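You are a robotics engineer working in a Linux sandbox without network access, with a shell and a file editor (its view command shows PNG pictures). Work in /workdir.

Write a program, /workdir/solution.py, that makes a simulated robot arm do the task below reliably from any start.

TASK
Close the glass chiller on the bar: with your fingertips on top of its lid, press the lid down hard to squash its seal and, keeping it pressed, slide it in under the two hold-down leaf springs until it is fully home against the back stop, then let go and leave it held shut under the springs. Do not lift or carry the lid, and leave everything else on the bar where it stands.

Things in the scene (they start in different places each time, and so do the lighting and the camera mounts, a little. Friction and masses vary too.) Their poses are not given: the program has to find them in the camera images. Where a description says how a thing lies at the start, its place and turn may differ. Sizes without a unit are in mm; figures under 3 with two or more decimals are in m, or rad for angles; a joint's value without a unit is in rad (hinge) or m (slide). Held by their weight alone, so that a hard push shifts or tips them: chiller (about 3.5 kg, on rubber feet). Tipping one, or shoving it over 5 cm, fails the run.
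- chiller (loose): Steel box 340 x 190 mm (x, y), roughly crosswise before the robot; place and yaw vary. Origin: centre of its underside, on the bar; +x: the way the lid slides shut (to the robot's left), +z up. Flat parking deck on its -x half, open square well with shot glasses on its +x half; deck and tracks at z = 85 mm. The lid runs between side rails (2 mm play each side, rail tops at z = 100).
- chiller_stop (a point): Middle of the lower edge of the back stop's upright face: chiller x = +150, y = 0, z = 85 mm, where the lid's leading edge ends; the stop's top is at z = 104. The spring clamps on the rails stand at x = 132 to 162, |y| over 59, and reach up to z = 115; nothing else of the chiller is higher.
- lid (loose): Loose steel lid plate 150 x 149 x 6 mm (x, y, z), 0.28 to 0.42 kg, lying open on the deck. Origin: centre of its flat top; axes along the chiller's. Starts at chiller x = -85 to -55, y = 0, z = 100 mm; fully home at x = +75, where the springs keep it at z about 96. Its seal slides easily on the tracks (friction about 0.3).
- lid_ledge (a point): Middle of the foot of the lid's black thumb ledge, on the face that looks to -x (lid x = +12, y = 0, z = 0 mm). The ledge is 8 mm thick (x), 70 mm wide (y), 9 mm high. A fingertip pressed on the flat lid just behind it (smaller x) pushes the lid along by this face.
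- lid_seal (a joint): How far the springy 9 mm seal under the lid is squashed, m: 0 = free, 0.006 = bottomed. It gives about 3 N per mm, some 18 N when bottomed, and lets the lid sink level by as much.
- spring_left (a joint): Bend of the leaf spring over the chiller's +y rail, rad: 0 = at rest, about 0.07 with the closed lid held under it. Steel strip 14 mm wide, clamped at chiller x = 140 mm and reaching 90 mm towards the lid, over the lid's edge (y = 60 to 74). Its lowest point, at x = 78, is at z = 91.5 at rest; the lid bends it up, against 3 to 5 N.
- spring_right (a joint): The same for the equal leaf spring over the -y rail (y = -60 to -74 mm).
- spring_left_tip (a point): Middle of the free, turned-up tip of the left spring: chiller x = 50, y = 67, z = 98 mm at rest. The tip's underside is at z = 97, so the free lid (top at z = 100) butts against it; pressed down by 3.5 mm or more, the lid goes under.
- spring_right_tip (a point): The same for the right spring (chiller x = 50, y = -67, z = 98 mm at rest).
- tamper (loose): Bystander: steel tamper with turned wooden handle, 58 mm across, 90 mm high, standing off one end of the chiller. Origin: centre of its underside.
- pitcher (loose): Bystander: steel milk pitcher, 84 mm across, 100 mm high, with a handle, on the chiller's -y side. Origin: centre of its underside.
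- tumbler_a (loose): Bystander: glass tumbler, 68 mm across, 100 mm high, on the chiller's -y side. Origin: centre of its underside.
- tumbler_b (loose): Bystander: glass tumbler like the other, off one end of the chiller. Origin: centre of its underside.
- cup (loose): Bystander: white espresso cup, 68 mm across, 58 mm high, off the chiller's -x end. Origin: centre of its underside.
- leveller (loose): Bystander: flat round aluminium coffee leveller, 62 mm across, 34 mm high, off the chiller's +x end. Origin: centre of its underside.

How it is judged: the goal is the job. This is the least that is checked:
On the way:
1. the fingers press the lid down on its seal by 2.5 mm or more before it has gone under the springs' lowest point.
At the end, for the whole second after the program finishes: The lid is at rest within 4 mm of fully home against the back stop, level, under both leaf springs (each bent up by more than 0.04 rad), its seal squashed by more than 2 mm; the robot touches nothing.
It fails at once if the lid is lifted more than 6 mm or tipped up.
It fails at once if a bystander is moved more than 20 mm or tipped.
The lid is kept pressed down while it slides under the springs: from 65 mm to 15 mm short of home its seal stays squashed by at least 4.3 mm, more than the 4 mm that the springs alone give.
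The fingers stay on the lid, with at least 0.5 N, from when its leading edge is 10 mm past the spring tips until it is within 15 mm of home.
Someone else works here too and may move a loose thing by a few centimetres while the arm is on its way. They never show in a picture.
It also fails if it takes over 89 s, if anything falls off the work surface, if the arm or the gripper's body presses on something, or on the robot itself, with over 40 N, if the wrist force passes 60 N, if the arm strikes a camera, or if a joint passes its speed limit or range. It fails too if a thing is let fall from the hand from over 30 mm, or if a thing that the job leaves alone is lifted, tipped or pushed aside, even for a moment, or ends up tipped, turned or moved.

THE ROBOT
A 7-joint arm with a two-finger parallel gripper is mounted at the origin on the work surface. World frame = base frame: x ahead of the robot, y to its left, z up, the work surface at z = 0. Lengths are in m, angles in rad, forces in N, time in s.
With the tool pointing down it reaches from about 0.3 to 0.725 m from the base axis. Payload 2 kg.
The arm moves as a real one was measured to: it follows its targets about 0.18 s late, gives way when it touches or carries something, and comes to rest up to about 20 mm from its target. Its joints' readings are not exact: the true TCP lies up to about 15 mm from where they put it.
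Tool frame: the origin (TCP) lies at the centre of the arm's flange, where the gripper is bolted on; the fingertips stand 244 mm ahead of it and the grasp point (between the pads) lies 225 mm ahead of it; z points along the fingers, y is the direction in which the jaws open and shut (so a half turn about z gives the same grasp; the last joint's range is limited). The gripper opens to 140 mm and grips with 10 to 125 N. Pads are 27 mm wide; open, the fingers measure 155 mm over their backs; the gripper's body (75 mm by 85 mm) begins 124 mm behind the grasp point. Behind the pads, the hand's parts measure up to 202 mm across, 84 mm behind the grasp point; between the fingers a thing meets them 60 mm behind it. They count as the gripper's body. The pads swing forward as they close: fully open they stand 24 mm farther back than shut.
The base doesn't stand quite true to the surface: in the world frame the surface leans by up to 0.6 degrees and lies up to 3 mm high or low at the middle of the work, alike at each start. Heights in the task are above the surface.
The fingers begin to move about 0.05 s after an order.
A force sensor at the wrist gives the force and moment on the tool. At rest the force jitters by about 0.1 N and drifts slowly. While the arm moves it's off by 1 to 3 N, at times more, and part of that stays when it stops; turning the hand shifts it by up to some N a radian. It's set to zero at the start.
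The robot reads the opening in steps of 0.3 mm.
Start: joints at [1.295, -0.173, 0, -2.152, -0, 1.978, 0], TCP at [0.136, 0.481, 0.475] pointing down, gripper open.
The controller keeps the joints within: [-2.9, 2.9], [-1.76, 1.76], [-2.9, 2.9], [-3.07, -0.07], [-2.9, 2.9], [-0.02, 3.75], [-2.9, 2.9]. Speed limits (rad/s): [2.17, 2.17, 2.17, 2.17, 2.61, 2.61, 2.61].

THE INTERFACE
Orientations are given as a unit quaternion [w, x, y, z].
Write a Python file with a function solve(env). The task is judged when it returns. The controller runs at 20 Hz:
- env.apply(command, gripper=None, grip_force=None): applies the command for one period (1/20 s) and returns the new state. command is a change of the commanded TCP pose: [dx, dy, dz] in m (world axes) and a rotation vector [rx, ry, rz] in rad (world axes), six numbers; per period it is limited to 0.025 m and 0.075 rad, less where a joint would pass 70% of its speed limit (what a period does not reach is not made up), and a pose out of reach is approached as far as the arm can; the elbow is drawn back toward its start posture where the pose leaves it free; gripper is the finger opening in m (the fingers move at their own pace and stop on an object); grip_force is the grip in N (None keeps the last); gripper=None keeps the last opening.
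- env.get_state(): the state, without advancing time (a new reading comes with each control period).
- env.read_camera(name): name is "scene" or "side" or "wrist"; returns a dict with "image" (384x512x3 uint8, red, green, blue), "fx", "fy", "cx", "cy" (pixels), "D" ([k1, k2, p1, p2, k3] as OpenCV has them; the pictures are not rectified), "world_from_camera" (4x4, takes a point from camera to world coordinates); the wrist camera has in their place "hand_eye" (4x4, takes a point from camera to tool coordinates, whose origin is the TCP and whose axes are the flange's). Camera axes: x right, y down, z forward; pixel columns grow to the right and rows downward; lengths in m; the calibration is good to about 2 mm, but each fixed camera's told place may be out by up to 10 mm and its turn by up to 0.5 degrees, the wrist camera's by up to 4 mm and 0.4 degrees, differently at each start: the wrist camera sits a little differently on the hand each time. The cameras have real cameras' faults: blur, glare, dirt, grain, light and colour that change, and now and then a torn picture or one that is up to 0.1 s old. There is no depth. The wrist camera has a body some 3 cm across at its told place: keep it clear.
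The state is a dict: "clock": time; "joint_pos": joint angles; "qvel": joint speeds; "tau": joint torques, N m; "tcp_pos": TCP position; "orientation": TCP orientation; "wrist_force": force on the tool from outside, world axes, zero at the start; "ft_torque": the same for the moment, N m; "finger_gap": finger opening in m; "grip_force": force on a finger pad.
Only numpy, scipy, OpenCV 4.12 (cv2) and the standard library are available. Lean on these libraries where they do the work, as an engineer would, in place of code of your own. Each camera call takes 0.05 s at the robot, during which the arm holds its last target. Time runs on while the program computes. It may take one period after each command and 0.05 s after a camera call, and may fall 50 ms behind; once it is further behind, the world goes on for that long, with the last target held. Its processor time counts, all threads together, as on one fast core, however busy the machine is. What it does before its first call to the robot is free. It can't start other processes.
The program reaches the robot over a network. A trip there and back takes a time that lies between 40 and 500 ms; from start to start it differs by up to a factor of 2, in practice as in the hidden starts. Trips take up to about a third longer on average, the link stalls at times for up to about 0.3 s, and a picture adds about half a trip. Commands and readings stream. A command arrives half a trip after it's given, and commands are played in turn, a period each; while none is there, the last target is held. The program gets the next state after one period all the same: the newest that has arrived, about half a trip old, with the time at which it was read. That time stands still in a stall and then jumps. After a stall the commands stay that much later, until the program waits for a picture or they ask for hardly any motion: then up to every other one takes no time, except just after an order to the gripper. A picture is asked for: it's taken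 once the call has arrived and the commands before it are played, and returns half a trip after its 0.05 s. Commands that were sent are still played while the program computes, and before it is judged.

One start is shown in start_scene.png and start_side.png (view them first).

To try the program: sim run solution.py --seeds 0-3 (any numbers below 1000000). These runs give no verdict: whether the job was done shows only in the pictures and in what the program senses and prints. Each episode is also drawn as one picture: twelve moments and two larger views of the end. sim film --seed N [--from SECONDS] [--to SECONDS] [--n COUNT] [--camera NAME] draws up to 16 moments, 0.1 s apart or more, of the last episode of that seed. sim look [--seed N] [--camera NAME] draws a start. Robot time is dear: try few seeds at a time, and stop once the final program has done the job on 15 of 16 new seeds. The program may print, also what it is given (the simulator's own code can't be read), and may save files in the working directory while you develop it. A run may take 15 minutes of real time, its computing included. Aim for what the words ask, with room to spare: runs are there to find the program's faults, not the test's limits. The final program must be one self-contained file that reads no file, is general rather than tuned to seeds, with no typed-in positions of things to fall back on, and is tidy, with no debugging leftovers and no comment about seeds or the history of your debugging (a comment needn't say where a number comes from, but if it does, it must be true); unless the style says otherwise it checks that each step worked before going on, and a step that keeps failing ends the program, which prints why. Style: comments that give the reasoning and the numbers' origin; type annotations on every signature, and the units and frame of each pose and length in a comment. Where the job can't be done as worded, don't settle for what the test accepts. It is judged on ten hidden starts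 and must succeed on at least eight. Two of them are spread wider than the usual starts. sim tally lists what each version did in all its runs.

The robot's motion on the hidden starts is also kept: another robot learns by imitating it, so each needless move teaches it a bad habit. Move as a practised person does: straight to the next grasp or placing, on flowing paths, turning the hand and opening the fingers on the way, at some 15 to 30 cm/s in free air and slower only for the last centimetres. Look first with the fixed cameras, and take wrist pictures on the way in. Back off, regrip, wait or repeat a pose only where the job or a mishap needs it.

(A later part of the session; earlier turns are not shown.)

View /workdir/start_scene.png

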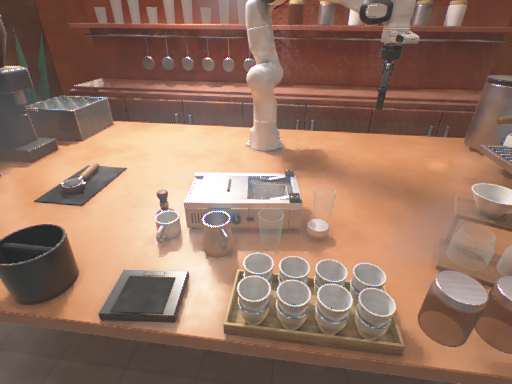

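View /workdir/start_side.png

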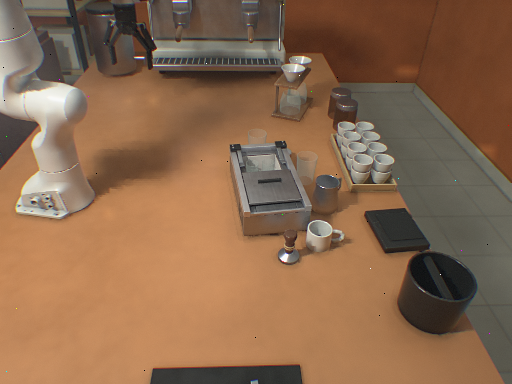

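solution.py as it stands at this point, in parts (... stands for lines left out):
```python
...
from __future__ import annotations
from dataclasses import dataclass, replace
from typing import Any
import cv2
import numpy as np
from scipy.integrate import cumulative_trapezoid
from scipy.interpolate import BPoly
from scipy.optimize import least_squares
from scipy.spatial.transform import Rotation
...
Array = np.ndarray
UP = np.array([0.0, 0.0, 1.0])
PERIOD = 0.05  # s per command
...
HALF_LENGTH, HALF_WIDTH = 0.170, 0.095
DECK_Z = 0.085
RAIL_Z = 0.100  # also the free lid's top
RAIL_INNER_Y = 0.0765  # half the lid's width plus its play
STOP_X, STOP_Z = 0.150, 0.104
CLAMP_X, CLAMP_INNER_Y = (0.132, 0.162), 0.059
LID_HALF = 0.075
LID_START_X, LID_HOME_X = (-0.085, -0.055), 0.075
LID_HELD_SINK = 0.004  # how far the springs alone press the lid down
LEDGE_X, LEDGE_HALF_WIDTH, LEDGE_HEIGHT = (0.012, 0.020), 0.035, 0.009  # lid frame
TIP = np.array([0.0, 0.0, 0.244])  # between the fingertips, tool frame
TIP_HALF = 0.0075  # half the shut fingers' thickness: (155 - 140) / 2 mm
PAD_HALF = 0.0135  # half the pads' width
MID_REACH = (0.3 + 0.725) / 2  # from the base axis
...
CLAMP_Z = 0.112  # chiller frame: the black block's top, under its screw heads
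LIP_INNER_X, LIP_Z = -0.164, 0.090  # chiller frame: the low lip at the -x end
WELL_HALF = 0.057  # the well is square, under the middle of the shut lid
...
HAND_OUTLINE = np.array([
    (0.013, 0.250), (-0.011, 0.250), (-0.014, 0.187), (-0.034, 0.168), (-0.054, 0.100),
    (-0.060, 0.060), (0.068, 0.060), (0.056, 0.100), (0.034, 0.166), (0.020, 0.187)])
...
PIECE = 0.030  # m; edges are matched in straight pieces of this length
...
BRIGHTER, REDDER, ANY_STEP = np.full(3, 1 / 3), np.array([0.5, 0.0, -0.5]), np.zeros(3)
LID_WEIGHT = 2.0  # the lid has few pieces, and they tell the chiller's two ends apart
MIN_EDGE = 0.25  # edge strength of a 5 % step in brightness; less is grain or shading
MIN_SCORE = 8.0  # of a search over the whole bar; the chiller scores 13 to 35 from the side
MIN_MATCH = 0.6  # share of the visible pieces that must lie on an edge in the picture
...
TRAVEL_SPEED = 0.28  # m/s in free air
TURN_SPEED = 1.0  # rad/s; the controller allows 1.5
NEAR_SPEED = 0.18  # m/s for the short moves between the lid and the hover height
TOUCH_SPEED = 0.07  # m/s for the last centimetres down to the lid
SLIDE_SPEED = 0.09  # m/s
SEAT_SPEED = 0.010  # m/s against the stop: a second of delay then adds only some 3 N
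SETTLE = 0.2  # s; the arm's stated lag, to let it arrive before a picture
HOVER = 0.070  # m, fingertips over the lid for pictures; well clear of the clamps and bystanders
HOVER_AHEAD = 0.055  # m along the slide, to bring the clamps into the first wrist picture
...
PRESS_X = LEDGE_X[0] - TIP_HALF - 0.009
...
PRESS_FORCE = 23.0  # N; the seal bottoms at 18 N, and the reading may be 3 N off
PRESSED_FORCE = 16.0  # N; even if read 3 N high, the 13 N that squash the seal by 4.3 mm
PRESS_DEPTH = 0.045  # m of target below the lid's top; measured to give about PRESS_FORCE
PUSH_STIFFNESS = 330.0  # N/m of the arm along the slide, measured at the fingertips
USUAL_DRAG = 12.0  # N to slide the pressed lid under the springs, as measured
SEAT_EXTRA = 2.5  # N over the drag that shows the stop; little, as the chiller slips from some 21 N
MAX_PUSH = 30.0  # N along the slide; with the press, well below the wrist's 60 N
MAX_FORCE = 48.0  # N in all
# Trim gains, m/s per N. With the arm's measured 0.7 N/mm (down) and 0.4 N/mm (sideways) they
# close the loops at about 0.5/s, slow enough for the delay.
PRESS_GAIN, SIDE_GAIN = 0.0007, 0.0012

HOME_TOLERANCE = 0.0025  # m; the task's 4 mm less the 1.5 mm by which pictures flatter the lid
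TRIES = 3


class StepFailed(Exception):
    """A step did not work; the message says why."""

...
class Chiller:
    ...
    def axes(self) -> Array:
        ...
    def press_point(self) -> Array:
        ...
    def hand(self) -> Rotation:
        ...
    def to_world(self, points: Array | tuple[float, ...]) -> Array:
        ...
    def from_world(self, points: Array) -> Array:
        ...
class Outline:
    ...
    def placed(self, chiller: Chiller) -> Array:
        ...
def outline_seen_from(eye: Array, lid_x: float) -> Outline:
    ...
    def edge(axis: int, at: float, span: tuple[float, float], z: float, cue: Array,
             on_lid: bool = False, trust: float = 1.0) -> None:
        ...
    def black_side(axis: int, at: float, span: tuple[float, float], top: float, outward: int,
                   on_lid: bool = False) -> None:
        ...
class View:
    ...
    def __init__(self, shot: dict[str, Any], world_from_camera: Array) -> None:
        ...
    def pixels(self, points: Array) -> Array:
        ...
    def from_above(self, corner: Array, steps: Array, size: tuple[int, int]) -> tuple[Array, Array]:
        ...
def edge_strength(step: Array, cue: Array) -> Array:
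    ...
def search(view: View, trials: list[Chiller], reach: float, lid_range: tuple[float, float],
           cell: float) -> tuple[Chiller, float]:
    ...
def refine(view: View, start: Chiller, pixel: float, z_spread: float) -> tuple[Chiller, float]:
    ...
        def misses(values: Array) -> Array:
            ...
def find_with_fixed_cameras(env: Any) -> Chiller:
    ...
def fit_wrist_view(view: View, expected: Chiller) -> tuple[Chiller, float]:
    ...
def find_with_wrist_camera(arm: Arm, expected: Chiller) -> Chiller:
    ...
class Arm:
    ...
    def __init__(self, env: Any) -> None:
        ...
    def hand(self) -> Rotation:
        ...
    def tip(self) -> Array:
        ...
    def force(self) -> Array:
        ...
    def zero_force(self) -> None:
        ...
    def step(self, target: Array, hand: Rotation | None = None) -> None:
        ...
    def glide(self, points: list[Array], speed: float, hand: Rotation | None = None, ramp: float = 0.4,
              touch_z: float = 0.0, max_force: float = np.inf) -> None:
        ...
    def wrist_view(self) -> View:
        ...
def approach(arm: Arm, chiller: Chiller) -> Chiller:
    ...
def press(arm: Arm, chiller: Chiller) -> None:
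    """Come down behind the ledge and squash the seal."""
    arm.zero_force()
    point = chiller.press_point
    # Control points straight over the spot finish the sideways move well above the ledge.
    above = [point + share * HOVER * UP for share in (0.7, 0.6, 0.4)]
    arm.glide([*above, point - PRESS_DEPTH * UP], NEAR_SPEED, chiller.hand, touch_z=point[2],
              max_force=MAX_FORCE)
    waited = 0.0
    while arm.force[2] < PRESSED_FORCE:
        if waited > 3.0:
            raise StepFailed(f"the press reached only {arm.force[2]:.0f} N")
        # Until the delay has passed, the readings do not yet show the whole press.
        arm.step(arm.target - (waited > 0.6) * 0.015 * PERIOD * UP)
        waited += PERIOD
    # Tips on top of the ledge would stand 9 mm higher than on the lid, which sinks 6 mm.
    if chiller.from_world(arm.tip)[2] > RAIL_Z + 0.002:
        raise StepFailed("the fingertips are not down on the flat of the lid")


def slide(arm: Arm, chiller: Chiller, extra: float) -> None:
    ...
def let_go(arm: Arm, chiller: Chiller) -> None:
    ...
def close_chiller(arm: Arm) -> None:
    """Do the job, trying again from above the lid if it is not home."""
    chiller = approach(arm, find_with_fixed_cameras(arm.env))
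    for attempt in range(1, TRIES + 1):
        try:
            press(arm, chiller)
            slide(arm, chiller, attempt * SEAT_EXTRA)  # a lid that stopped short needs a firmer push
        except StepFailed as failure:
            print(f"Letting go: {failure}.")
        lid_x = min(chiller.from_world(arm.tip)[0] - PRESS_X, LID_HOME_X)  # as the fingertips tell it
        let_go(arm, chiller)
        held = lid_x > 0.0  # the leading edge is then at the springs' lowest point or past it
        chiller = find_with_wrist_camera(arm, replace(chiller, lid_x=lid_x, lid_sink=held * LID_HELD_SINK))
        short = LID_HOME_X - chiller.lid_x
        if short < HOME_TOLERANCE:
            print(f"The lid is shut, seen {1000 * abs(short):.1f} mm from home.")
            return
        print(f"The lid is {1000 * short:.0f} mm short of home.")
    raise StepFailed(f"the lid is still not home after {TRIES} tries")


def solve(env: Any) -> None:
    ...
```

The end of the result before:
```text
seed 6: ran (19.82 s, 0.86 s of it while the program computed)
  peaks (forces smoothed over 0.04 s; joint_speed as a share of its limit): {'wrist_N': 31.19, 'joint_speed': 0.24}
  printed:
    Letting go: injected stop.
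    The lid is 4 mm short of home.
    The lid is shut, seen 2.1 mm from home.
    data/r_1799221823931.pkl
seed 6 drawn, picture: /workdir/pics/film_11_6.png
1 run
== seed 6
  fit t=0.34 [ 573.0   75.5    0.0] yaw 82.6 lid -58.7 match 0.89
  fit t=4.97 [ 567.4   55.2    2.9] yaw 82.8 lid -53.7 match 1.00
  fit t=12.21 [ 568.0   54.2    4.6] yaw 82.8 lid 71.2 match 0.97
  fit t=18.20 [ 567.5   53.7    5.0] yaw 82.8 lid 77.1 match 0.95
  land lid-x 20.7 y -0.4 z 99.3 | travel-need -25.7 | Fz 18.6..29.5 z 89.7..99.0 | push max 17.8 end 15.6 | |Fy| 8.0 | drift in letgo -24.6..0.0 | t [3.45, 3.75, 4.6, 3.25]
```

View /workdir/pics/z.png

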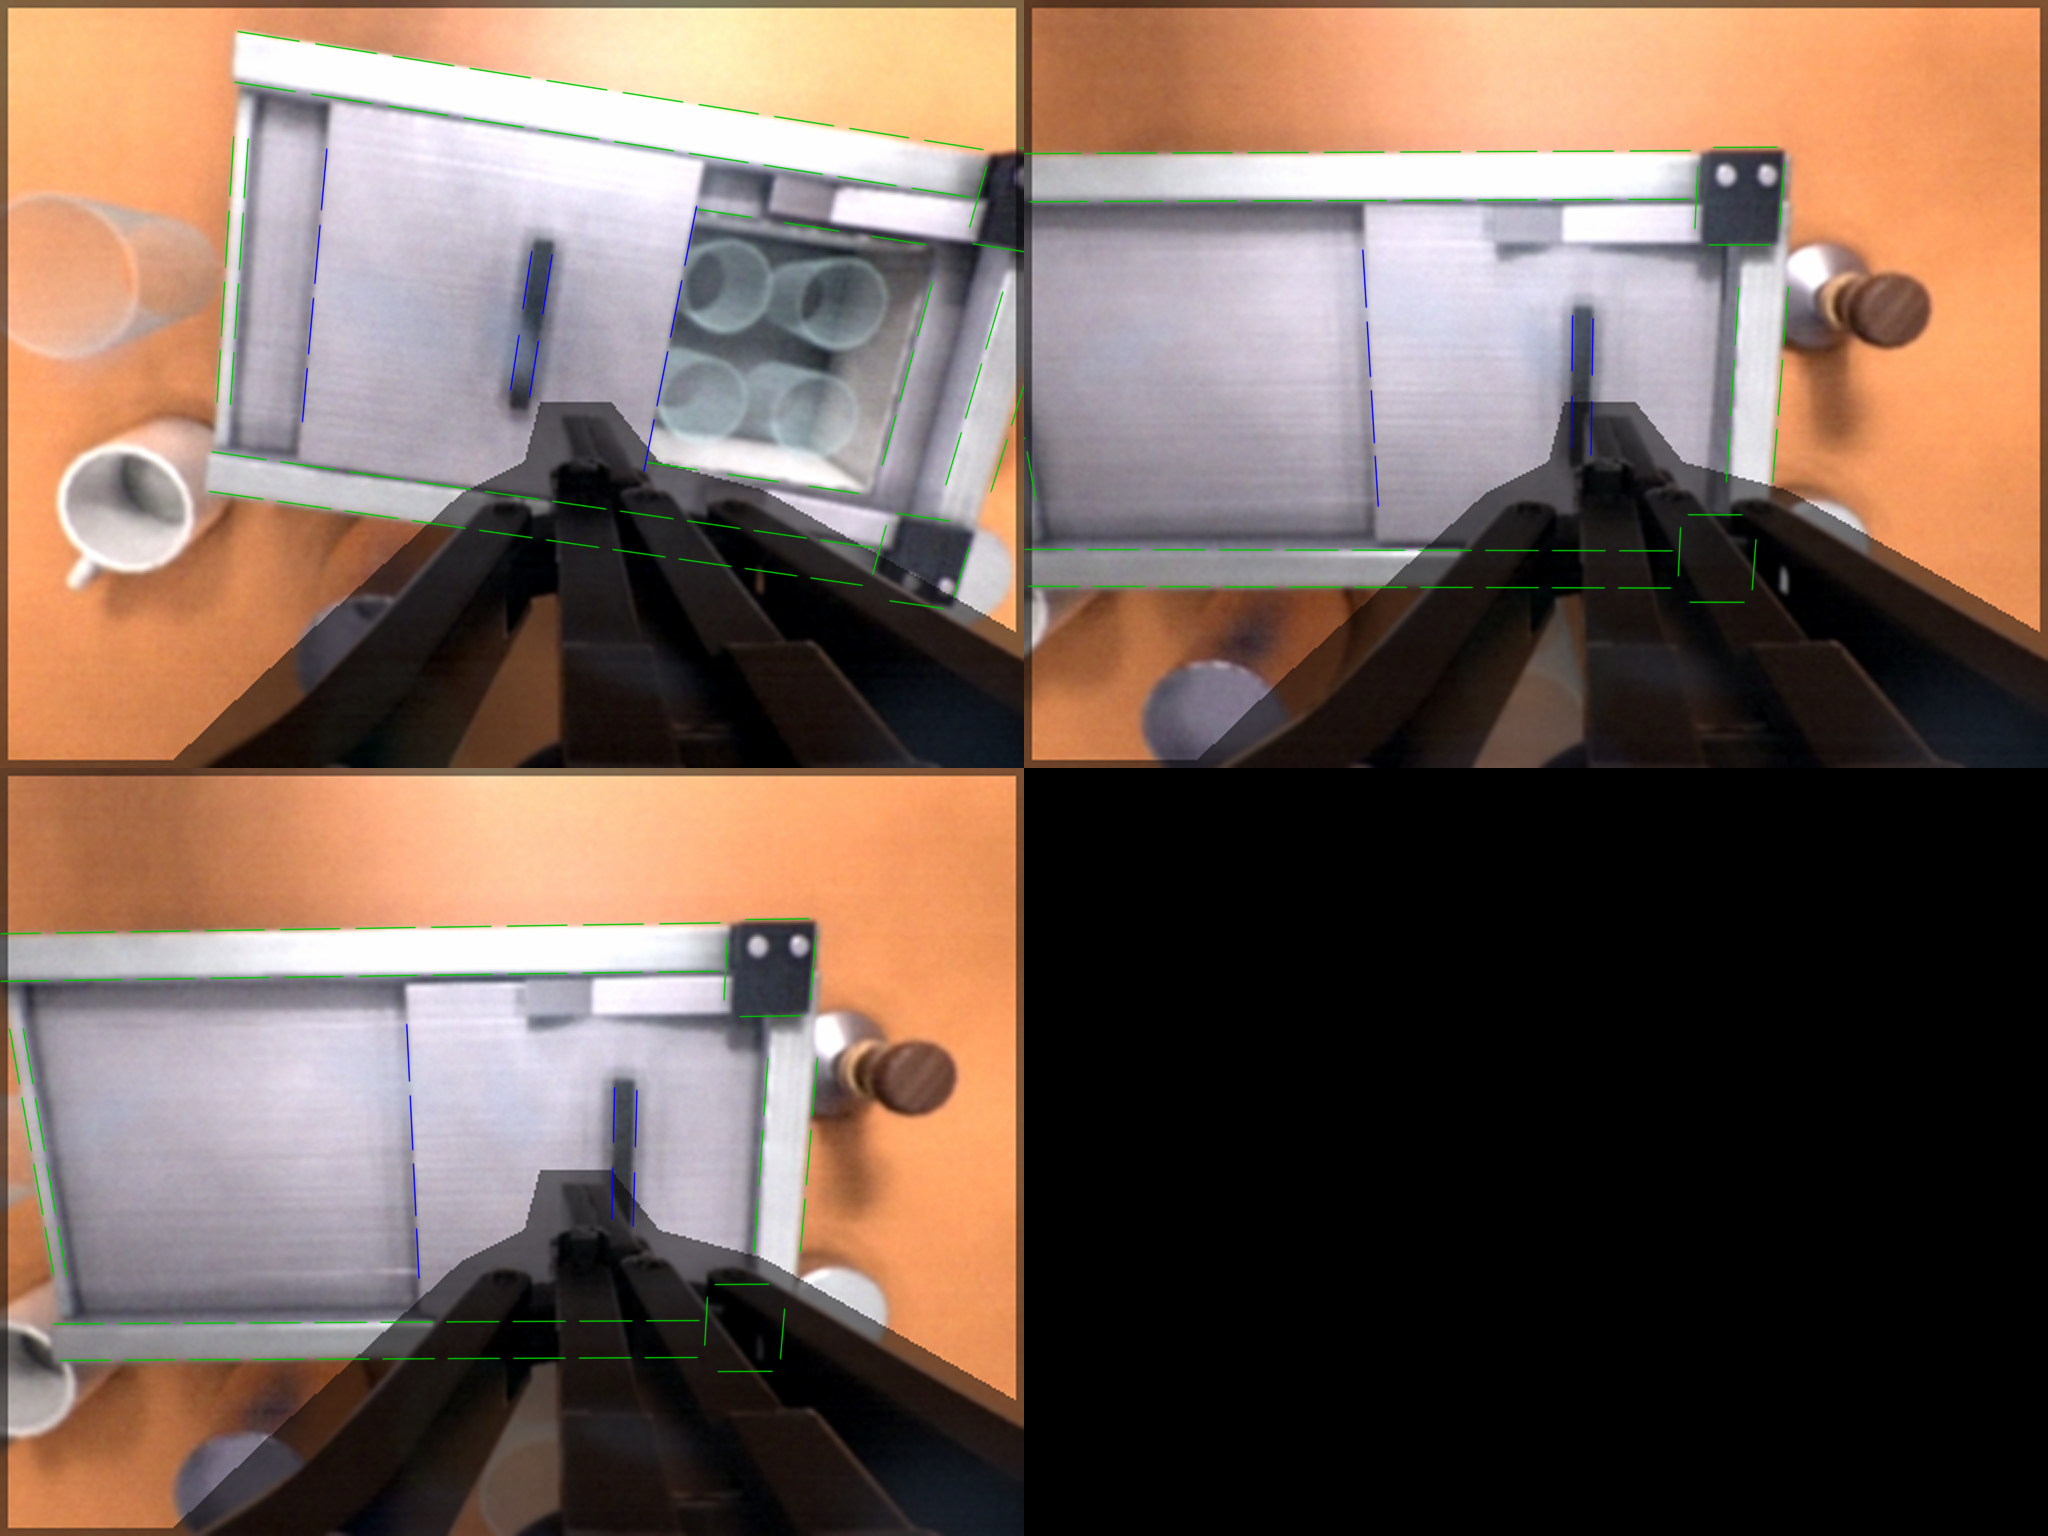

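```bash
cd /workdir; python3 - <<'E'
s=open('solution.py').read()
def rep(a,b):
    global s
    assert s.count(a)==1,a
    s=s.replace(a,b)
rep("HOME_TOLERANCE = 0.0025  # m; the task's 4 mm less the 1.5 mm by which pictures flatter the lid","HOME_TOLERANCE = 0.0015  # m; of the task's 4 mm, as pictures put the lid up to 2 mm too far along")
rep("""    # Tips on top of the ledge would stand 9 mm higher than on the lid, which sinks 6 mm.
""","""    # The pressed lid lies 6 mm below the rails and the camera's height is good to about 5 mm,
    # so tips that read clearly above the rails stand on something else.
""")
rep('''print(f"The lid is shut, seen {1000 * abs(short):.1f} mm from home.")''','''print(f"The lid is shut: seen at x = {1000 * chiller.lid_x:.1f} mm, home is {1000 * LID_HOME_X:.0f}.")''')
open('solution.py','w').write(s)
E
cat solution.py; awk 'length>115' solution.py
```

```text
"""Close the glass chiller: press its lid down with shut fingertips and slide it home.

1. The fixed cameras find the chiller by matching its outline.
2. The hand travels to just above the lid, shutting and turning on the way. A wrist picture
   there removes the arm's and the fixed cameras' errors and shows if the chiller was moved.
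3. The fingertips come down behind the thumb ledge, bottom the seal and slide the lid until
   the back stop is felt.
4. The hand lets go and rises; a wrist picture confirms that the lid is home.

The arm is soft and its answer to a command is read up to a second later. So forces are made by
planned offsets of the target, which force feedback only trims.

Units are m, rad, N and s. Frames: "world" is the robot's base frame (as the joint readings
have it); "tool", "chiller" and "lid" are as the task describes them.
"""
from __future__ import annotations

from dataclasses import dataclass, replace
from typing import Any

import cv2
import numpy as np
from scipy.integrate import cumulative_trapezoid
from scipy.interpolate import BPoly
from scipy.optimize import least_squares
from scipy.spatial.transform import Rotation

cv2.setNumThreads(1)  # the time of all threads counts, so more of them gain nothing

Array = np.ndarray
UP = np.array([0.0, 0.0, 1.0])
PERIOD = 0.05  # s per command

# ---- Geometry from the task description (m; chiller frame unless said otherwise) ----
HALF_LENGTH, HALF_WIDTH = 0.170, 0.095
DECK_Z = 0.085
RAIL_Z = 0.100  # also the free lid's top
RAIL_INNER_Y = 0.0765  # half the lid's width plus its play
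STOP_X, STOP_Z = 0.150, 0.104
CLAMP_X, CLAMP_INNER_Y = (0.132, 0.162), 0.059
LID_HALF = 0.075
LID_START_X, LID_HOME_X = (-0.085, -0.055), 0.075
LID_HELD_SINK = 0.004  # how far the springs alone press the lid down
LEDGE_X, LEDGE_HALF_WIDTH, LEDGE_HEIGHT = (0.012, 0.020), 0.035, 0.009  # lid frame
TIP = np.array([0.0, 0.0, 0.244])  # between the fingertips, tool frame
TIP_HALF = 0.0075  # half the shut fingers' thickness: (155 - 140) / 2 mm
PAD_HALF = 0.0135  # half the pads' width
MID_REACH = (0.3 + 0.725) / 2  # from the base axis

# ---- Geometry estimated from pictures (m) ----
CLAMP_Z = 0.112  # chiller frame: the black block's top, under its screw heads
LIP_INNER_X, LIP_Z = -0.164, 0.090  # chiller frame: the low lip at the -x end
WELL_HALF = 0.057  # the well is square, under the middle of the shut lid
# The shut hand's outline in the wrist picture, with a few mm to spare: (y, z) in the tool
# frame, on the plane of the pads' side that faces the camera.
HAND_OUTLINE = np.array([
    (0.013, 0.250), (-0.011, 0.250), (-0.014, 0.187), (-0.034, 0.168), (-0.054, 0.100),
    (-0.060, 0.060), (0.068, 0.060), (0.056, 0.100), (0.034, 0.166), (0.020, 0.187)])

# ---- Vision ----
PIECE = 0.030  # m; edges are matched in straight pieces of this length
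# What changes across an edge, as weights on red, green and blue. The bar is redder than the
# steel under any light, which tells the chiller's outer edges from all those within.
BRIGHTER, REDDER, ANY_STEP = np.full(3, 1 / 3), np.array([0.5, 0.0, -0.5]), np.zeros(3)
LID_WEIGHT = 2.0  # the lid has few pieces, and they tell the chiller's two ends apart
MIN_EDGE = 0.25  # edge strength of a 5 % step in brightness; less is grain or shading
MIN_SCORE = 8.0  # of a search over the whole bar; the chiller scores 13 to 35 from the side
MIN_MATCH = 0.6  # share of the visible pieces that must lie on an edge in the picture

# ---- Motion ----
TRAVEL_SPEED = 0.28  # m/s in free air
TURN_SPEED = 1.0  # rad/s; the controller allows 1.5
NEAR_SPEED = 0.18  # m/s for the short moves between the lid and the hover height
TOUCH_SPEED = 0.07  # m/s for the last centimetres down to the lid
SLIDE_SPEED = 0.09  # m/s
SEAT_SPEED = 0.010  # m/s against the stop: a second of delay then adds only some 3 N
SETTLE = 0.2  # s; the arm's stated lag, to let it arrive before a picture
HOVER = 0.070  # m, fingertips over the lid for pictures; well clear of the clamps and bystanders
HOVER_AHEAD = 0.055  # m along the slide, to bring the clamps into the first wrist picture
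# Fingertips' place along the lid's x, m. The 9 mm gap to the ledge allows for landing errors;
# the tips carry the lid by friction, and the ledge catches them if they slip.
PRESS_X = LEDGE_X[0] - TIP_HALF - 0.009

# ---- Forces ----
PRESS_FORCE = 23.0  # N; the seal bottoms at 18 N, and the reading may be 3 N off
PRESSED_FORCE = 16.0  # N; even if read 3 N high, the 13 N that squash the seal by 4.3 mm
PRESS_DEPTH = 0.045  # m of target below the lid's top; measured to give about PRESS_FORCE
PUSH_STIFFNESS = 330.0  # N/m of the arm along the slide, measured at the fingertips
USUAL_DRAG = 12.0  # N to slide the pressed lid under the springs, as measured
SEAT_EXTRA = 2.5  # N over the drag that shows the stop; little, as the chiller slips from some 21 N
MAX_PUSH = 30.0  # N along the slide; with the press, well below the wrist's 60 N
MAX_FORCE = 48.0  # N in all
# Trim gains, m/s per N. With the arm's measured 0.7 N/mm (down) and 0.4 N/mm (sideways) they
# close the loops at about 0.5/s, slow enough for the delay.
PRESS_GAIN, SIDE_GAIN = 0.0007, 0.0012

HOME_TOLERANCE = 0.0015  # m; of the task's 4 mm, as pictures put the lid up to 2 mm too far along
TRIES = 3


class StepFailed(Exception):
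    """A step did not work; the message says why."""


@dataclass(frozen=True)
class Chiller:
    """Where the chiller and its lid are."""

    x: float  # origin in the world frame, m
    y: float
    z: float
    yaw: float  # heading of the chiller's +x about world z, rad
    lid_x: float  # lid origin along the chiller's x, m
    lid_sink: float = 0.0  # lid top below the rail tops, m

    @property
    def axes(self) -> Array:
        """The chiller's x, y and z as rows, in the world frame."""
        c, s = np.cos(self.yaw), np.sin(self.yaw)
        return np.array([[c, s, 0.0], [-s, c, 0.0], [0.0, 0.0, 1.0]])

    @property
    def press_point(self) -> Array:
        """Where the fingertips meet the lid (world frame, m)."""
        return self.to_world((self.lid_x + PRESS_X, 0.0, RAIL_Z - self.lid_sink))

    @property
    def hand(self) -> Rotation:
        """Tool orientation in the world frame: pointing down, jaws along the slide.

        The wrist camera then looks past the fingers at the whole lid, the shut tips meet the
        ledge with their broad side, and the last joint stays near the middle of its range.
        """
        return Rotation.from_euler("ZX", (self.yaw - np.pi / 2, np.pi))

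    def to_world(self, points: Array | tuple[float, ...]) -> Array:
        """Chiller frame to world frame, m."""
        return np.asarray(points) @ self.axes + (self.x, self.y, self.z)

    def from_world(self, points: Array) -> Array:
        """World frame to chiller frame, m."""
        return (points - (self.x, self.y, self.z)) @ self.axes.T


# ======================================= Vision =======================================

@dataclass(frozen=True)
class Outline:
    """Straight pieces of the edges that show from above, one per row."""

    centre: Array  # chiller frame with the lid at x = 0 and unpressed, m
    axis: Array  # 0 or 1: the chiller axis that crosses the edge
    cue: Array  # weights on red, green and blue of the step expected along that axis
    on_lid: Array
    trust: Array  # weight in the fine fit

    def placed(self, chiller: Chiller) -> Array:
        """The centres with the lid where it is (chiller frame, m)."""
        return self.centre + np.outer(self.on_lid, (chiller.lid_x, 0.0, -chiller.lid_sink))


def outline_seen_from(eye: Array, lid_x: float) -> Outline:
    """The edges for a camera at `eye` (chiller frame, m), the lid being near `lid_x` (chiller x, m)."""
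    rows = []

    def edge(axis: int, at: float, span: tuple[float, float], z: float, cue: Array,
             on_lid: bool = False, trust: float = 1.0) -> None:
        """Add a level edge that crosses `axis` at `at` and runs over `span` at height `z` (m)."""
        count = max(1, int(abs(span[1] - span[0]) / PIECE + 0.01))
        for along in np.linspace(*span, 2 * count + 1)[1::2]:
            rows.append(((at, along, z) if axis == 0 else (along, at, z), axis, cue, on_lid, trust))

    def black_side(axis: int, at: float, span: tuple[float, float], top: float, outward: int,
                   on_lid: bool = False) -> None:
        """Add a side of a black block that stands on the rails' level and ends at height `top` (m)."""
        # Its dark patch ends at the top of a side that faces away from the camera, and at the
        # foot of one that faces it, where a shadow smears the edge.
        if (eye[axis] - at - on_lid * lid_x) * outward > 0:
            edge(axis, at, span, RAIL_Z, outward * BRIGHTER, on_lid, trust=0.25)
        else:
            edge(axis, at, span, top, outward * BRIGHTER, on_lid)

    rail = (-HALF_LENGTH, CLAMP_X[0])
    well = (LID_HOME_X - WELL_HALF, LID_HOME_X + WELL_HALF)
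    wide, narrow = (-2 * PIECE, 2 * PIECE), (-1.5 * PIECE, 1.5 * PIECE)  # between rails; between springs
    for side in (1, -1):
        edge(1, side * HALF_WIDTH, rail, RAIL_Z, side * REDDER)
        edge(1, side * RAIL_INNER_Y, rail, RAIL_Z, side * BRIGHTER)
        edge(1, side * WELL_HALF, well, DECK_Z, ANY_STEP)
        edge(0, well[side > 0], narrow, DECK_Z, ANY_STEP)
        clamp_y = (side * CLAMP_INNER_Y, side * HALF_WIDTH)
        for end, outward in enumerate((-1, 1)):
            black_side(0, CLAMP_X[end], clamp_y, CLAMP_Z, outward)
            black_side(1, clamp_y[end], CLAMP_X, CLAMP_Z, outward * side)
        black_side(0, LEDGE_X[side > 0], (-LEDGE_HALF_WIDTH, LEDGE_HALF_WIDTH), RAIL_Z + LEDGE_HEIGHT,
                   side, on_lid=True)
    edge(0, -LID_HALF, wide, RAIL_Z, BRIGHTER, on_lid=True)  # the lid shades the deck behind it
    if lid_x < LID_HOME_X - 0.02:  # nearer home the leading edge is lost in the stop's shadow
        edge(0, LID_HALF, wide, RAIL_Z, ANY_STEP, on_lid=True)
    edge(0, -HALF_LENGTH, wide, LIP_Z, -REDDER)
    edge(0, LIP_INNER_X, wide, LIP_Z, -BRIGHTER)
    edge(0, STOP_X, narrow, STOP_Z, BRIGHTER)
    edge(0, HALF_LENGTH, narrow, STOP_Z, REDDER)
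    # At deck level only what lies a little ahead of the lid shows.
    rows = [row for row in rows if row[0][2] > DECK_Z or row[0][0] > lid_x + LID_HALF + 0.008]
    return Outline(*map(np.array, zip(*rows)))


class View:
    """One picture, undistorted, with the camera's pose in the world frame."""

    def __init__(self, shot: dict[str, Any], world_from_camera: Array) -> None:
        self.k = np.array([[shot["fx"], 0, shot["cx"]], [0, shot["fy"], shot["cy"]], [0, 0, 1.0]])
        self.eye = world_from_camera[:3, 3]  # world frame, m
        self.projection = self.k @ np.linalg.inv(world_from_camera)[:3]
        image = shot["image"]
        if np.any(shot["D"]):
            image = cv2.undistort(image, self.k, np.asarray(shot["D"], dtype=float))
        # In the logarithm an edge is as strong in dim light as in bright; the offset keeps
        # the grain of the darkest pixels down.
        self.image = np.log(cv2.GaussianBlur(image.astype(np.float32), (0, 0), 0.6) + 25.0)
        self.clear = np.zeros(image.shape[:2], np.float32)  # 1 where the scene shows
        self.clear[4:-4, 4:-4] = 1.0
        if "hand_eye" in shot:
            hand = np.c_[np.full(len(HAND_OUTLINE), -PAD_HALF), HAND_OUTLINE, np.ones(len(HAND_OUTLINE))]
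            pixels = hand @ (self.k @ np.linalg.inv(shot["hand_eye"])[:3]).T
            cv2.fillPoly(self.clear, [np.int32(pixels[:, :2] / pixels[:, 2:])], 0.0)

    def pixels(self, points: Array) -> Array:
        """Pixel coordinates of world points (m)."""
        image_points = points @ self.projection[:, :3].T + self.projection[:, 3]
        return (image_points[..., :2] / image_points[..., 2:]).astype(np.float32)

    def from_above(self, corner: Array, steps: Array, size: tuple[int, int]) -> tuple[Array, Array]:
        """The picture and its mask on a level grid with the given first point and two steps (world, m)."""
        homography = self.projection @ np.vstack([np.c_[steps.T, corner], (0, 0, 1)])
        flags = cv2.INTER_LINEAR | cv2.WARP_INVERSE_MAP
        return (cv2.warpPerspective(self.image, homography, size, flags=flags),
                cv2.warpPerspective(self.clear, homography, size, flags=flags))


def edge_strength(step: Array, cue: Array) -> Array:
    """0 to 1 for colour steps (last axis: channels) that follow the cue, down to -1 for the opposite."""
    if cue.any():
        size = cv2.transform(step, cue[None])
    else:
        size = np.maximum.reduce(cv2.split(np.abs(step)))
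    return size / (np.abs(size) + 0.15)  # saturates, so that no single glint decides


def search(view: View, trials: list[Chiller], reach: float, lid_range: tuple[float, float],
           cell: float) -> tuple[Chiller, float]:
    """The best match, and its score, among all level shifts of the trial poses up to `reach` (m).

    For each trial the picture is laid flat on a grid (`cell`, m) along the chiller's axes. Every
    edge then runs along a row or a column, and all shifts are scored at once, as are all places
    of the lid in `lid_range` (chiller x, m).
    """
    middle = trials[len(trials) // 2]
    outline = outline_seen_from(middle.from_world(view.eye), middle.lid_x)
    centres = outline.placed(replace(middle, lid_x=0.0))
    shifts = int(reach / cell)
    first, last = (int(round(x / cell)) for x in lid_range)
    half = shifts + np.int32(np.array([HALF_LENGTH + 0.02, HALF_WIDTH + 0.01]) / cell)
    span = 2 * shifts + 1
    run = int(PIECE / cell) | 1
    best, best_score = middle, -np.inf
    for trial in trials:
        flat, maps = {}, {}
        body = np.zeros((span, span), np.float32)
        lid = np.zeros((span, span + last - first), np.float32)
        for centre, axis, cue, on_lid in zip(centres, outline.axis, outline.cue, outline.on_lid):
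            z = round(centre[2] / 0.005) * 0.005  # heights within 5 mm share their maps
            if z not in flat:
                flat[z] = view.from_above(trial.to_world((*(-half * cell), z)), trial.axes[:2] * cell,
                                          tuple(2 * half + 1))
            kind = (z, axis, *cue)
            if kind not in maps:
                image, clear = flat[z]
                step = cv2.blur(cv2.Sobel(image, -1, 1 - axis, axis, ksize=1), (run, 1) if axis else (1, run))
                whole = cv2.erode(clear, np.ones((3, run) if axis else (run, 3)))
                # A piece in view that has no edge counts against the pose; a hidden one is neutral.
                maps[kind] = (edge_strength(step, cue) - MIN_EDGE) * (whole > 0.99)
            column, row = np.int32(np.round(centre[:2] / cell)) + half - shifts
            total = lid if on_lid else body
            column += first * on_lid
            total += maps[kind][row:row + span, column:column + total.shape[1]]
        slides = np.lib.stride_tricks.sliding_window_view(lid, last - first + 1, axis=1)
< truncated lines 289-306 >
...   outline = outline_seen_from(chiller.from_world(view.eye), chiller.lid_x)
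        centres = outline.placed(chiller)
        normals, tangents = np.eye(3)[outline.axis], np.eye(3)[1 - outline.axis]
        offsets = np.arange(-width - pixel, width + 1.1 * pixel, pixel / 2)
        strips = (centres[:, None, None] + offsets[:, None, None] * normals[:, None, None]
                  + np.linspace(-0.4, 0.4, 9)[:, None] * PIECE * tangents[:, None, None])
        pixels = view.pixels(chiller.to_world(strips)).reshape(len(centres), -1, 2)
        visible = cv2.remap(view.clear, pixels, None, cv2.INTER_NEAREST).min(axis=1) > 0
        profile = cv2.remap(view.image, pixels, None, cv2.INTER_LINEAR).reshape(strips.shape).mean(axis=2)
        steps = profile[:, 4:] - profile[:, :-4]  # over two pixels
        strength = np.vstack([edge_strength(step[None], cue) for step, cue in zip(steps, outline.cue)])
        offsets = offsets[2:-2]
        peak = (strength * (1 - 0.3 * (offsets / width) ** 2)).argmax(axis=1)  # nearer wins a tie
        strength = strength[np.arange(len(peak)), peak]
        found = visible & (strength > MIN_EDGE) & (peak > 0) & (peak < len(offsets) - 1)
        if found.sum() < 10:
            return start, 0.0
        rays = chiller.to_world(centres + offsets[peak, None] * normals) - view.eye

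        def misses(values: Array) -> Array:
            """How far each found edge lies from the model's, in units of `pixel`."""
            trial = Chiller(*values, start.lid_sink)
            model = outline.placed(trial)
            hits = view.eye + rays * ((model[:, 2] + trial.z - view.eye[2]) / rays[:, 2])[:, None]
            return ((trial.from_world(hits) - model) * normals).sum(axis=1) / pixel

        fit = least_squares(
            lambda values: np.r_[(misses(values) * strength * outline.trust)[found], (values[2] - start.z) / z_spread,
                                 (values[4] - start.lid_x) / 0.05],
            (chiller.x, chiller.y, chiller.z, chiller.yaw, chiller.lid_x),
            loss="soft_l1", f_scale=0.5, x_scale=(1, 1, 1, 8, 1), max_nfev=8)
        chiller = Chiller(*fit.x, start.lid_sink)
    agree = found & (np.abs(misses(fit.x)) < 1.5)
    body, lid = (agree[part].sum() / max(visible[part].sum(), 4) for part in (~outline.on_lid, outline.on_lid))
    return chiller, min(body, lid)


def find_with_fixed_cameras(env: Any) -> Chiller:
    """Find the chiller anywhere in reach ahead of the robot, to a centimetre or two."""
    # Up to 49 degrees from crosswise, in steps that shift the chiller's ends by under two cells.
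    trials = [Chiller(MID_REACH, 0.0, 0.0, np.pi / 2 + turn, np.mean(LID_START_X))
              for turn in np.linspace(-0.85, 0.85, 35)]
    lid_range = (LID_START_X[0] - 0.01, LID_START_X[1] + 0.01)
    # The side camera looks down the length of the lid and sees it best, so it is asked first.
    for name in ("side", "scene") * 2:
        shot = env.read_camera(name)
        view = View(shot, shot["world_from_camera"])
        rough, score = search(view, trials, reach=0.28, lid_range=lid_range, cell=0.005)
        chiller, match = refine(view, rough, pixel=0.003, z_spread=0.001)
        if score >= MIN_SCORE and match >= MIN_MATCH:
            return chiller
    raise StepFailed("the fixed cameras do not show the chiller")


def fit_wrist_view(view: View, expected: Chiller) -> tuple[Chiller, float]:
    """The chiller near where it is expected, allowing for a shove, and the share that matches."""
    lid_range = (max(expected.lid_x - 0.045, LID_HALF - HALF_LENGTH), min(expected.lid_x + 0.045, LID_HOME_X))
    # The long rails give the yaw even if the height, and so the scale, is off; the height follows.
    yaws = [replace(expected, yaw=expected.yaw + turn) for turn in np.linspace(-0.3, 0.3, 13)]
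    rough, _ = search(view, yaws, reach=0.08, lid_range=lid_range, cell=0.005)
    rough = replace(expected, yaw=refine(view, rough, pixel=0.0015, z_spread=0.015)[0].yaw)
    heights = [replace(rough, z=expected.z + rise) for rise in np.linspace(-0.021, 0.021, 7)]
    rough, _ = search(view, heights, reach=0.08, lid_range=lid_range, cell=0.003)
    return refine(view, rough, pixel=0.001, z_spread=0.015)


def find_with_wrist_camera(arm: Arm, expected: Chiller) -> Chiller:
    """Measure the chiller from where the hand is, if need be with further pictures."""
    for attempt in range(4):
        if attempt == 2:  # not just a torn picture: from higher up more shows, and the glare moves
            arm.glide([arm.target + 0.06 * UP], NEAR_SPEED)
        chiller, match = fit_wrist_view(arm.wrist_view(), expected)
        if match >= MIN_MATCH:
            return chiller
    raise StepFailed("the wrist camera does not show the chiller where it should be")


# ======================================= Motion =======================================

class Arm:
    """The robot, commanded by where its fingertips should be."""

    def __init__(self, env: Any) -> None:
        self.env = env
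        self.state = env.get_state()
        self.target = self.tip  # commanded fingertip position, world frame, m
        self.target_hand = self.hand  # commanded tool orientation, world frame
        self.force_zero = np.zeros(3)
        self.opening: float | None = None  # finger order still to be sent, m

    @property
    def hand(self) -> Rotation:
        """Measured tool orientation, world frame."""
        return Rotation.from_quat(self.state["orientation"], scalar_first=True)

    @property
    def tip(self) -> Array:
        """Measured fingertip position, world frame, m."""
        return self.state["tcp_pos"] + self.hand.apply(TIP)

    @property
    def force(self) -> Array:
        """Force on the tool from outside, world axes, N."""
        return self.state["wrist_force"] - self.force_zero

    def zero_force(self) -> None:
        """Remove the offset that moving and turning left in the sensor; call at rest in free air."""
        self.force_zero = np.array(self.state["wrist_force"])

    def step(self, target: Array, hand: Rotation | None = None) -> None:
        """Command a fingertip position (world frame, m) and tool orientation for one period."""
        hand = self.target_hand if hand is None else hand
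        shift = (target - hand.apply(TIP)) - (self.target - self.target_hand.apply(TIP))
        turn = (hand * self.target_hand.inv()).as_rotvec()
        self.state = self.env.apply(np.r_[shift, turn], gripper=self.opening)
        self.target, self.target_hand, self.opening = target, hand, None

    def glide(self, points: list[Array], speed: float, hand: Rotation | None = None, ramp: float = 0.4,
              touch_z: float = 0.0, max_force: float = np.inf) -> None:
        """Follow the Bezier curve from the target through control `points` (world frame, m).

        The speed (m/s) rises and falls smoothly over `ramp` (s), and eases to TOUCH_SPEED 2 cm
        over the height `touch_z` (world frame, m). The hand turns to `hand` on the way. A force
        over `max_force` (N) ends the move as a failure.
        """
        curve = BPoly(np.array([self.target, *points])[:, None], (0.0, 1.0))
        fine = np.linspace(0.0, 1.0, 200)
        speeds = np.interp(curve(fine)[:, 2] - touch_z, (0.02, 0.05), (TOUCH_SPEED, speed))
        # When each point would be reached without the ramps, s.
        due = cumulative_trapezoid(np.linalg.norm(curve(fine, 1), axis=1) / speeds, fine, initial=0.0)
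        first = self.target_hand
        turn = np.zeros(3) if hand is None else (hand * first.inv()).as_rotvec()
        cruise = max(due[-1], np.linalg.norm(turn) / TURN_SPEED, ramp)
        times = np.linspace(0.0, cruise + ramp, int(np.ceil((cruise + ramp) / PERIOD)) + 1)
        pace = np.sin(np.pi / 2 * np.minimum(np.minimum(times, times[::-1]) / ramp, 1.0)) ** 2
        progress = cumulative_trapezoid(pace)
        for share in progress / progress[-1]:
            self.step(curve(np.interp(share * due[-1], due, fine)), Rotation.from_rotvec(share * turn) * first)
            if np.linalg.norm(self.force) > max_force:
                raise StepFailed(f"the hand met {np.linalg.norm(self.force):.0f} N on its way")

    def wrist_view(self) -> View:
        """A wrist picture. The pose is read later than the exposure, so the arm must have arrived."""
        for _ in range(round(SETTLE / PERIOD)):
            self.step(self.target)
        shot = self.env.read_camera("wrist")
        self.state = self.env.get_state()
        world_from_tool = np.eye(4)
        world_from_tool[:3, :3], world_from_tool[:3, 3] = self.hand.as_matrix(), self.state["tcp_pos"]
        return View(shot, world_from_tool @ shot["hand_eye"])


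# ====================================== The job ======================================

def approach(arm: Arm, chiller: Chiller) -> Chiller:
    """Travel to just above the lid and return the chiller as the wrist camera sees it there."""
    arm.opening = 0.0
    # The arm comes from the chiller's +x end, so this point lies on its way in.
    hover = chiller.press_point + HOVER * UP + HOVER_AHEAD * chiller.axes[0]
    # Level at first, then curving down into the descent.
    bend = arm.target + 0.9 * (hover - arm.target) * (1.0, 1.0, 0.0)
    arm.glide([bend, hover], TRAVEL_SPEED, chiller.hand, ramp=0.9, max_force=25.0)
    chiller = find_with_wrist_camera(arm, chiller)
    if arm.state["finger_gap"] > 0.005:
        raise StepFailed("the fingers did not shut")
    return chiller


def press(arm: Arm, chiller: Chiller) -> None:
    """Come down behind the ledge and squash the seal."""
    arm.zero_force()
    point = chiller.press_point
    # Control points straight over the spot finish the sideways move well above the ledge.
    above = [point + share * HOVER * UP for share in (0.7, 0.6, 0.4)]
    arm.glide([*above, point - PRESS_DEPTH * UP], NEAR_SPEED, chiller.hand, touch_z=point[2],
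              max_force=MAX_FORCE)
    waited = 0.0
    while arm.force[2] < PRESSED_FORCE:
        if waited > 3.0:
            raise StepFailed(f"the press reached only {arm.force[2]:.0f} N")
        # Until the delay has passed, the readings do not yet show the whole press.
        arm.step(arm.target - (waited > 0.6) * 0.015 * PERIOD * UP)
        waited += PERIOD
    # The pressed lid lies 6 mm below the rails and the camera's height is good to about 5 mm,
    # so tips that read clearly above the rails stand on something else.
    if chiller.from_world(arm.tip)[2] > RAIL_Z + 0.002:
        raise StepFailed("the fingertips are not down on the flat of the lid")


def slide(arm: Arm, chiller: Chiller, extra: float) -> None:
    """Keep the lid pressed and push it along the rails until the stop adds `extra` (N) to the drag."""
    home = chiller.from_world(arm.tip)[0] + LID_HOME_X - chiller.lid_x  # of the tips, chiller x, m
    clocks, places, drags = [], [], []  # s; chiller x, m; N
    drag, speed, felt = USUAL_DRAG, 0.0, 0
    for _ in range(int(15.0 / PERIOD)):
        force = chiller.axes @ arm.force
        push, place = -force[0], chiller.from_world(arm.tip)[0]
        if push > MAX_PUSH or np.linalg.norm(force) > MAX_FORCE:
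            raise StepFailed(f"the lid jams {1000 * (home - place):.0f} mm short of home")
        if place > home + 0.030:  # more than slipping tips explain: the chiller may be sliding
            raise StepFailed("the back stop is not where it should be")
        if not clocks or arm.state["clock"] > clocks[-1]:  # a stalled link repeats its last reading
            clocks.append(arm.state["clock"])
            places.append(place)
            # The lid also sticks as it lifts the springs, but that is over by 50 mm from home.
            if place > home - 0.050:
                sliding = place < home and place - np.interp(clocks[-1] - 0.2, clocks, places) > 0.001
                if sliding:
                    drags.append(push)
                    drag = float(np.median(drags))
                felt = felt + 1 if not sliding and push > drag + extra else 0
                if felt == 2:  # twice running, so not a spike of the sensor
                    return
        # The readings come too late to brake on. The target brakes by plan, to where the soft
        # arm just brings the lid to the stop, and only creeps on from there.
        goal = home + (drag + extra) / PUSH_STIFFNESS
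        to_go = max(goal - chiller.from_world(arm.target)[0], 0.0)
        wanted = min(SLIDE_SPEED, np.sqrt(SEAT_SPEED ** 2 + 2 * 0.06 * to_go))  # braking at 0.06 m/s^2
        if force[2] < PRESSED_FORCE - 1.0:  # wait for the trim to restore the press
            wanted = 0.0
        speed = min(wanted, speed + 0.4 * PERIOD)  # speeding up at 0.4 m/s^2
        # Sideways the hand yields, so that the rails guide the lid without binding.
        velocity = np.array([speed, SIDE_GAIN * force[1], PRESS_GAIN * (force[2] - PRESS_FORCE)])
        arm.step(arm.target + PERIOD * velocity @ chiller.axes)
    raise StepFailed("the back stop was not felt")


def let_go(arm: Arm, chiller: Chiller) -> None:
    """Take the push off, then the press, and rise straight up to the hover height."""
    # The target first returns to under the fingertips. Lifted while still pushing, they would
    # spring forward and drag at the ledge.
    under = np.r_[arm.tip[:2], arm.target[2]]
    clear = np.r_[arm.tip[:2], chiller.z + RAIL_Z + HOVER]
    arm.glide([under, under, clear], NEAR_SPEED, ramp=0.6)


def close_chiller(arm: Arm) -> None:
    """Do the job, trying again from above the lid if it is not home."""
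    chiller = approach(arm, find_with_fixed_cameras(arm.env))
    for attempt in range(1, TRIES + 1):
        try:
            press(arm, chiller)
            slide(arm, chiller, attempt * SEAT_EXTRA)  # a lid that stopped short needs a firmer push
        except StepFailed as failure:
            print(f"Letting go: {failure}.")
        lid_x = min(chiller.from_world(arm.tip)[0] - PRESS_X, LID_HOME_X)  # as the fingertips tell it
        let_go(arm, chiller)
        held = lid_x > 0.0  # the leading edge is then at the springs' lowest point or past it
        chiller = find_with_wrist_camera(arm, replace(chiller, lid_x=lid_x, lid_sink=held * LID_HELD_SINK))
        short = LID_HOME_X - chiller.lid_x
        if short < HOME_TOLERANCE:
            print(f"The lid is shut: seen at x = {1000 * chiller.lid_x:.1f} mm, home is {1000 * LID_HOME_X:.0f}.")
            return
        print(f"The lid is {1000 * short:.0f} mm short of home.")
    raise StepFailed(f"the lid is still not home after {TRIES} tries")


def solve(env: Any) -> None:
    """Close the chiller, or print why it could not be done."""
    try:
        close_chiller(Arm(env))
    except StepFailed as failure:
        print(f"Stopped: {failure}.")
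            lambda values: np.r_[(misses(values) * strength * outline.trust)[found], (values[2] - start.z) / z_spread,
```

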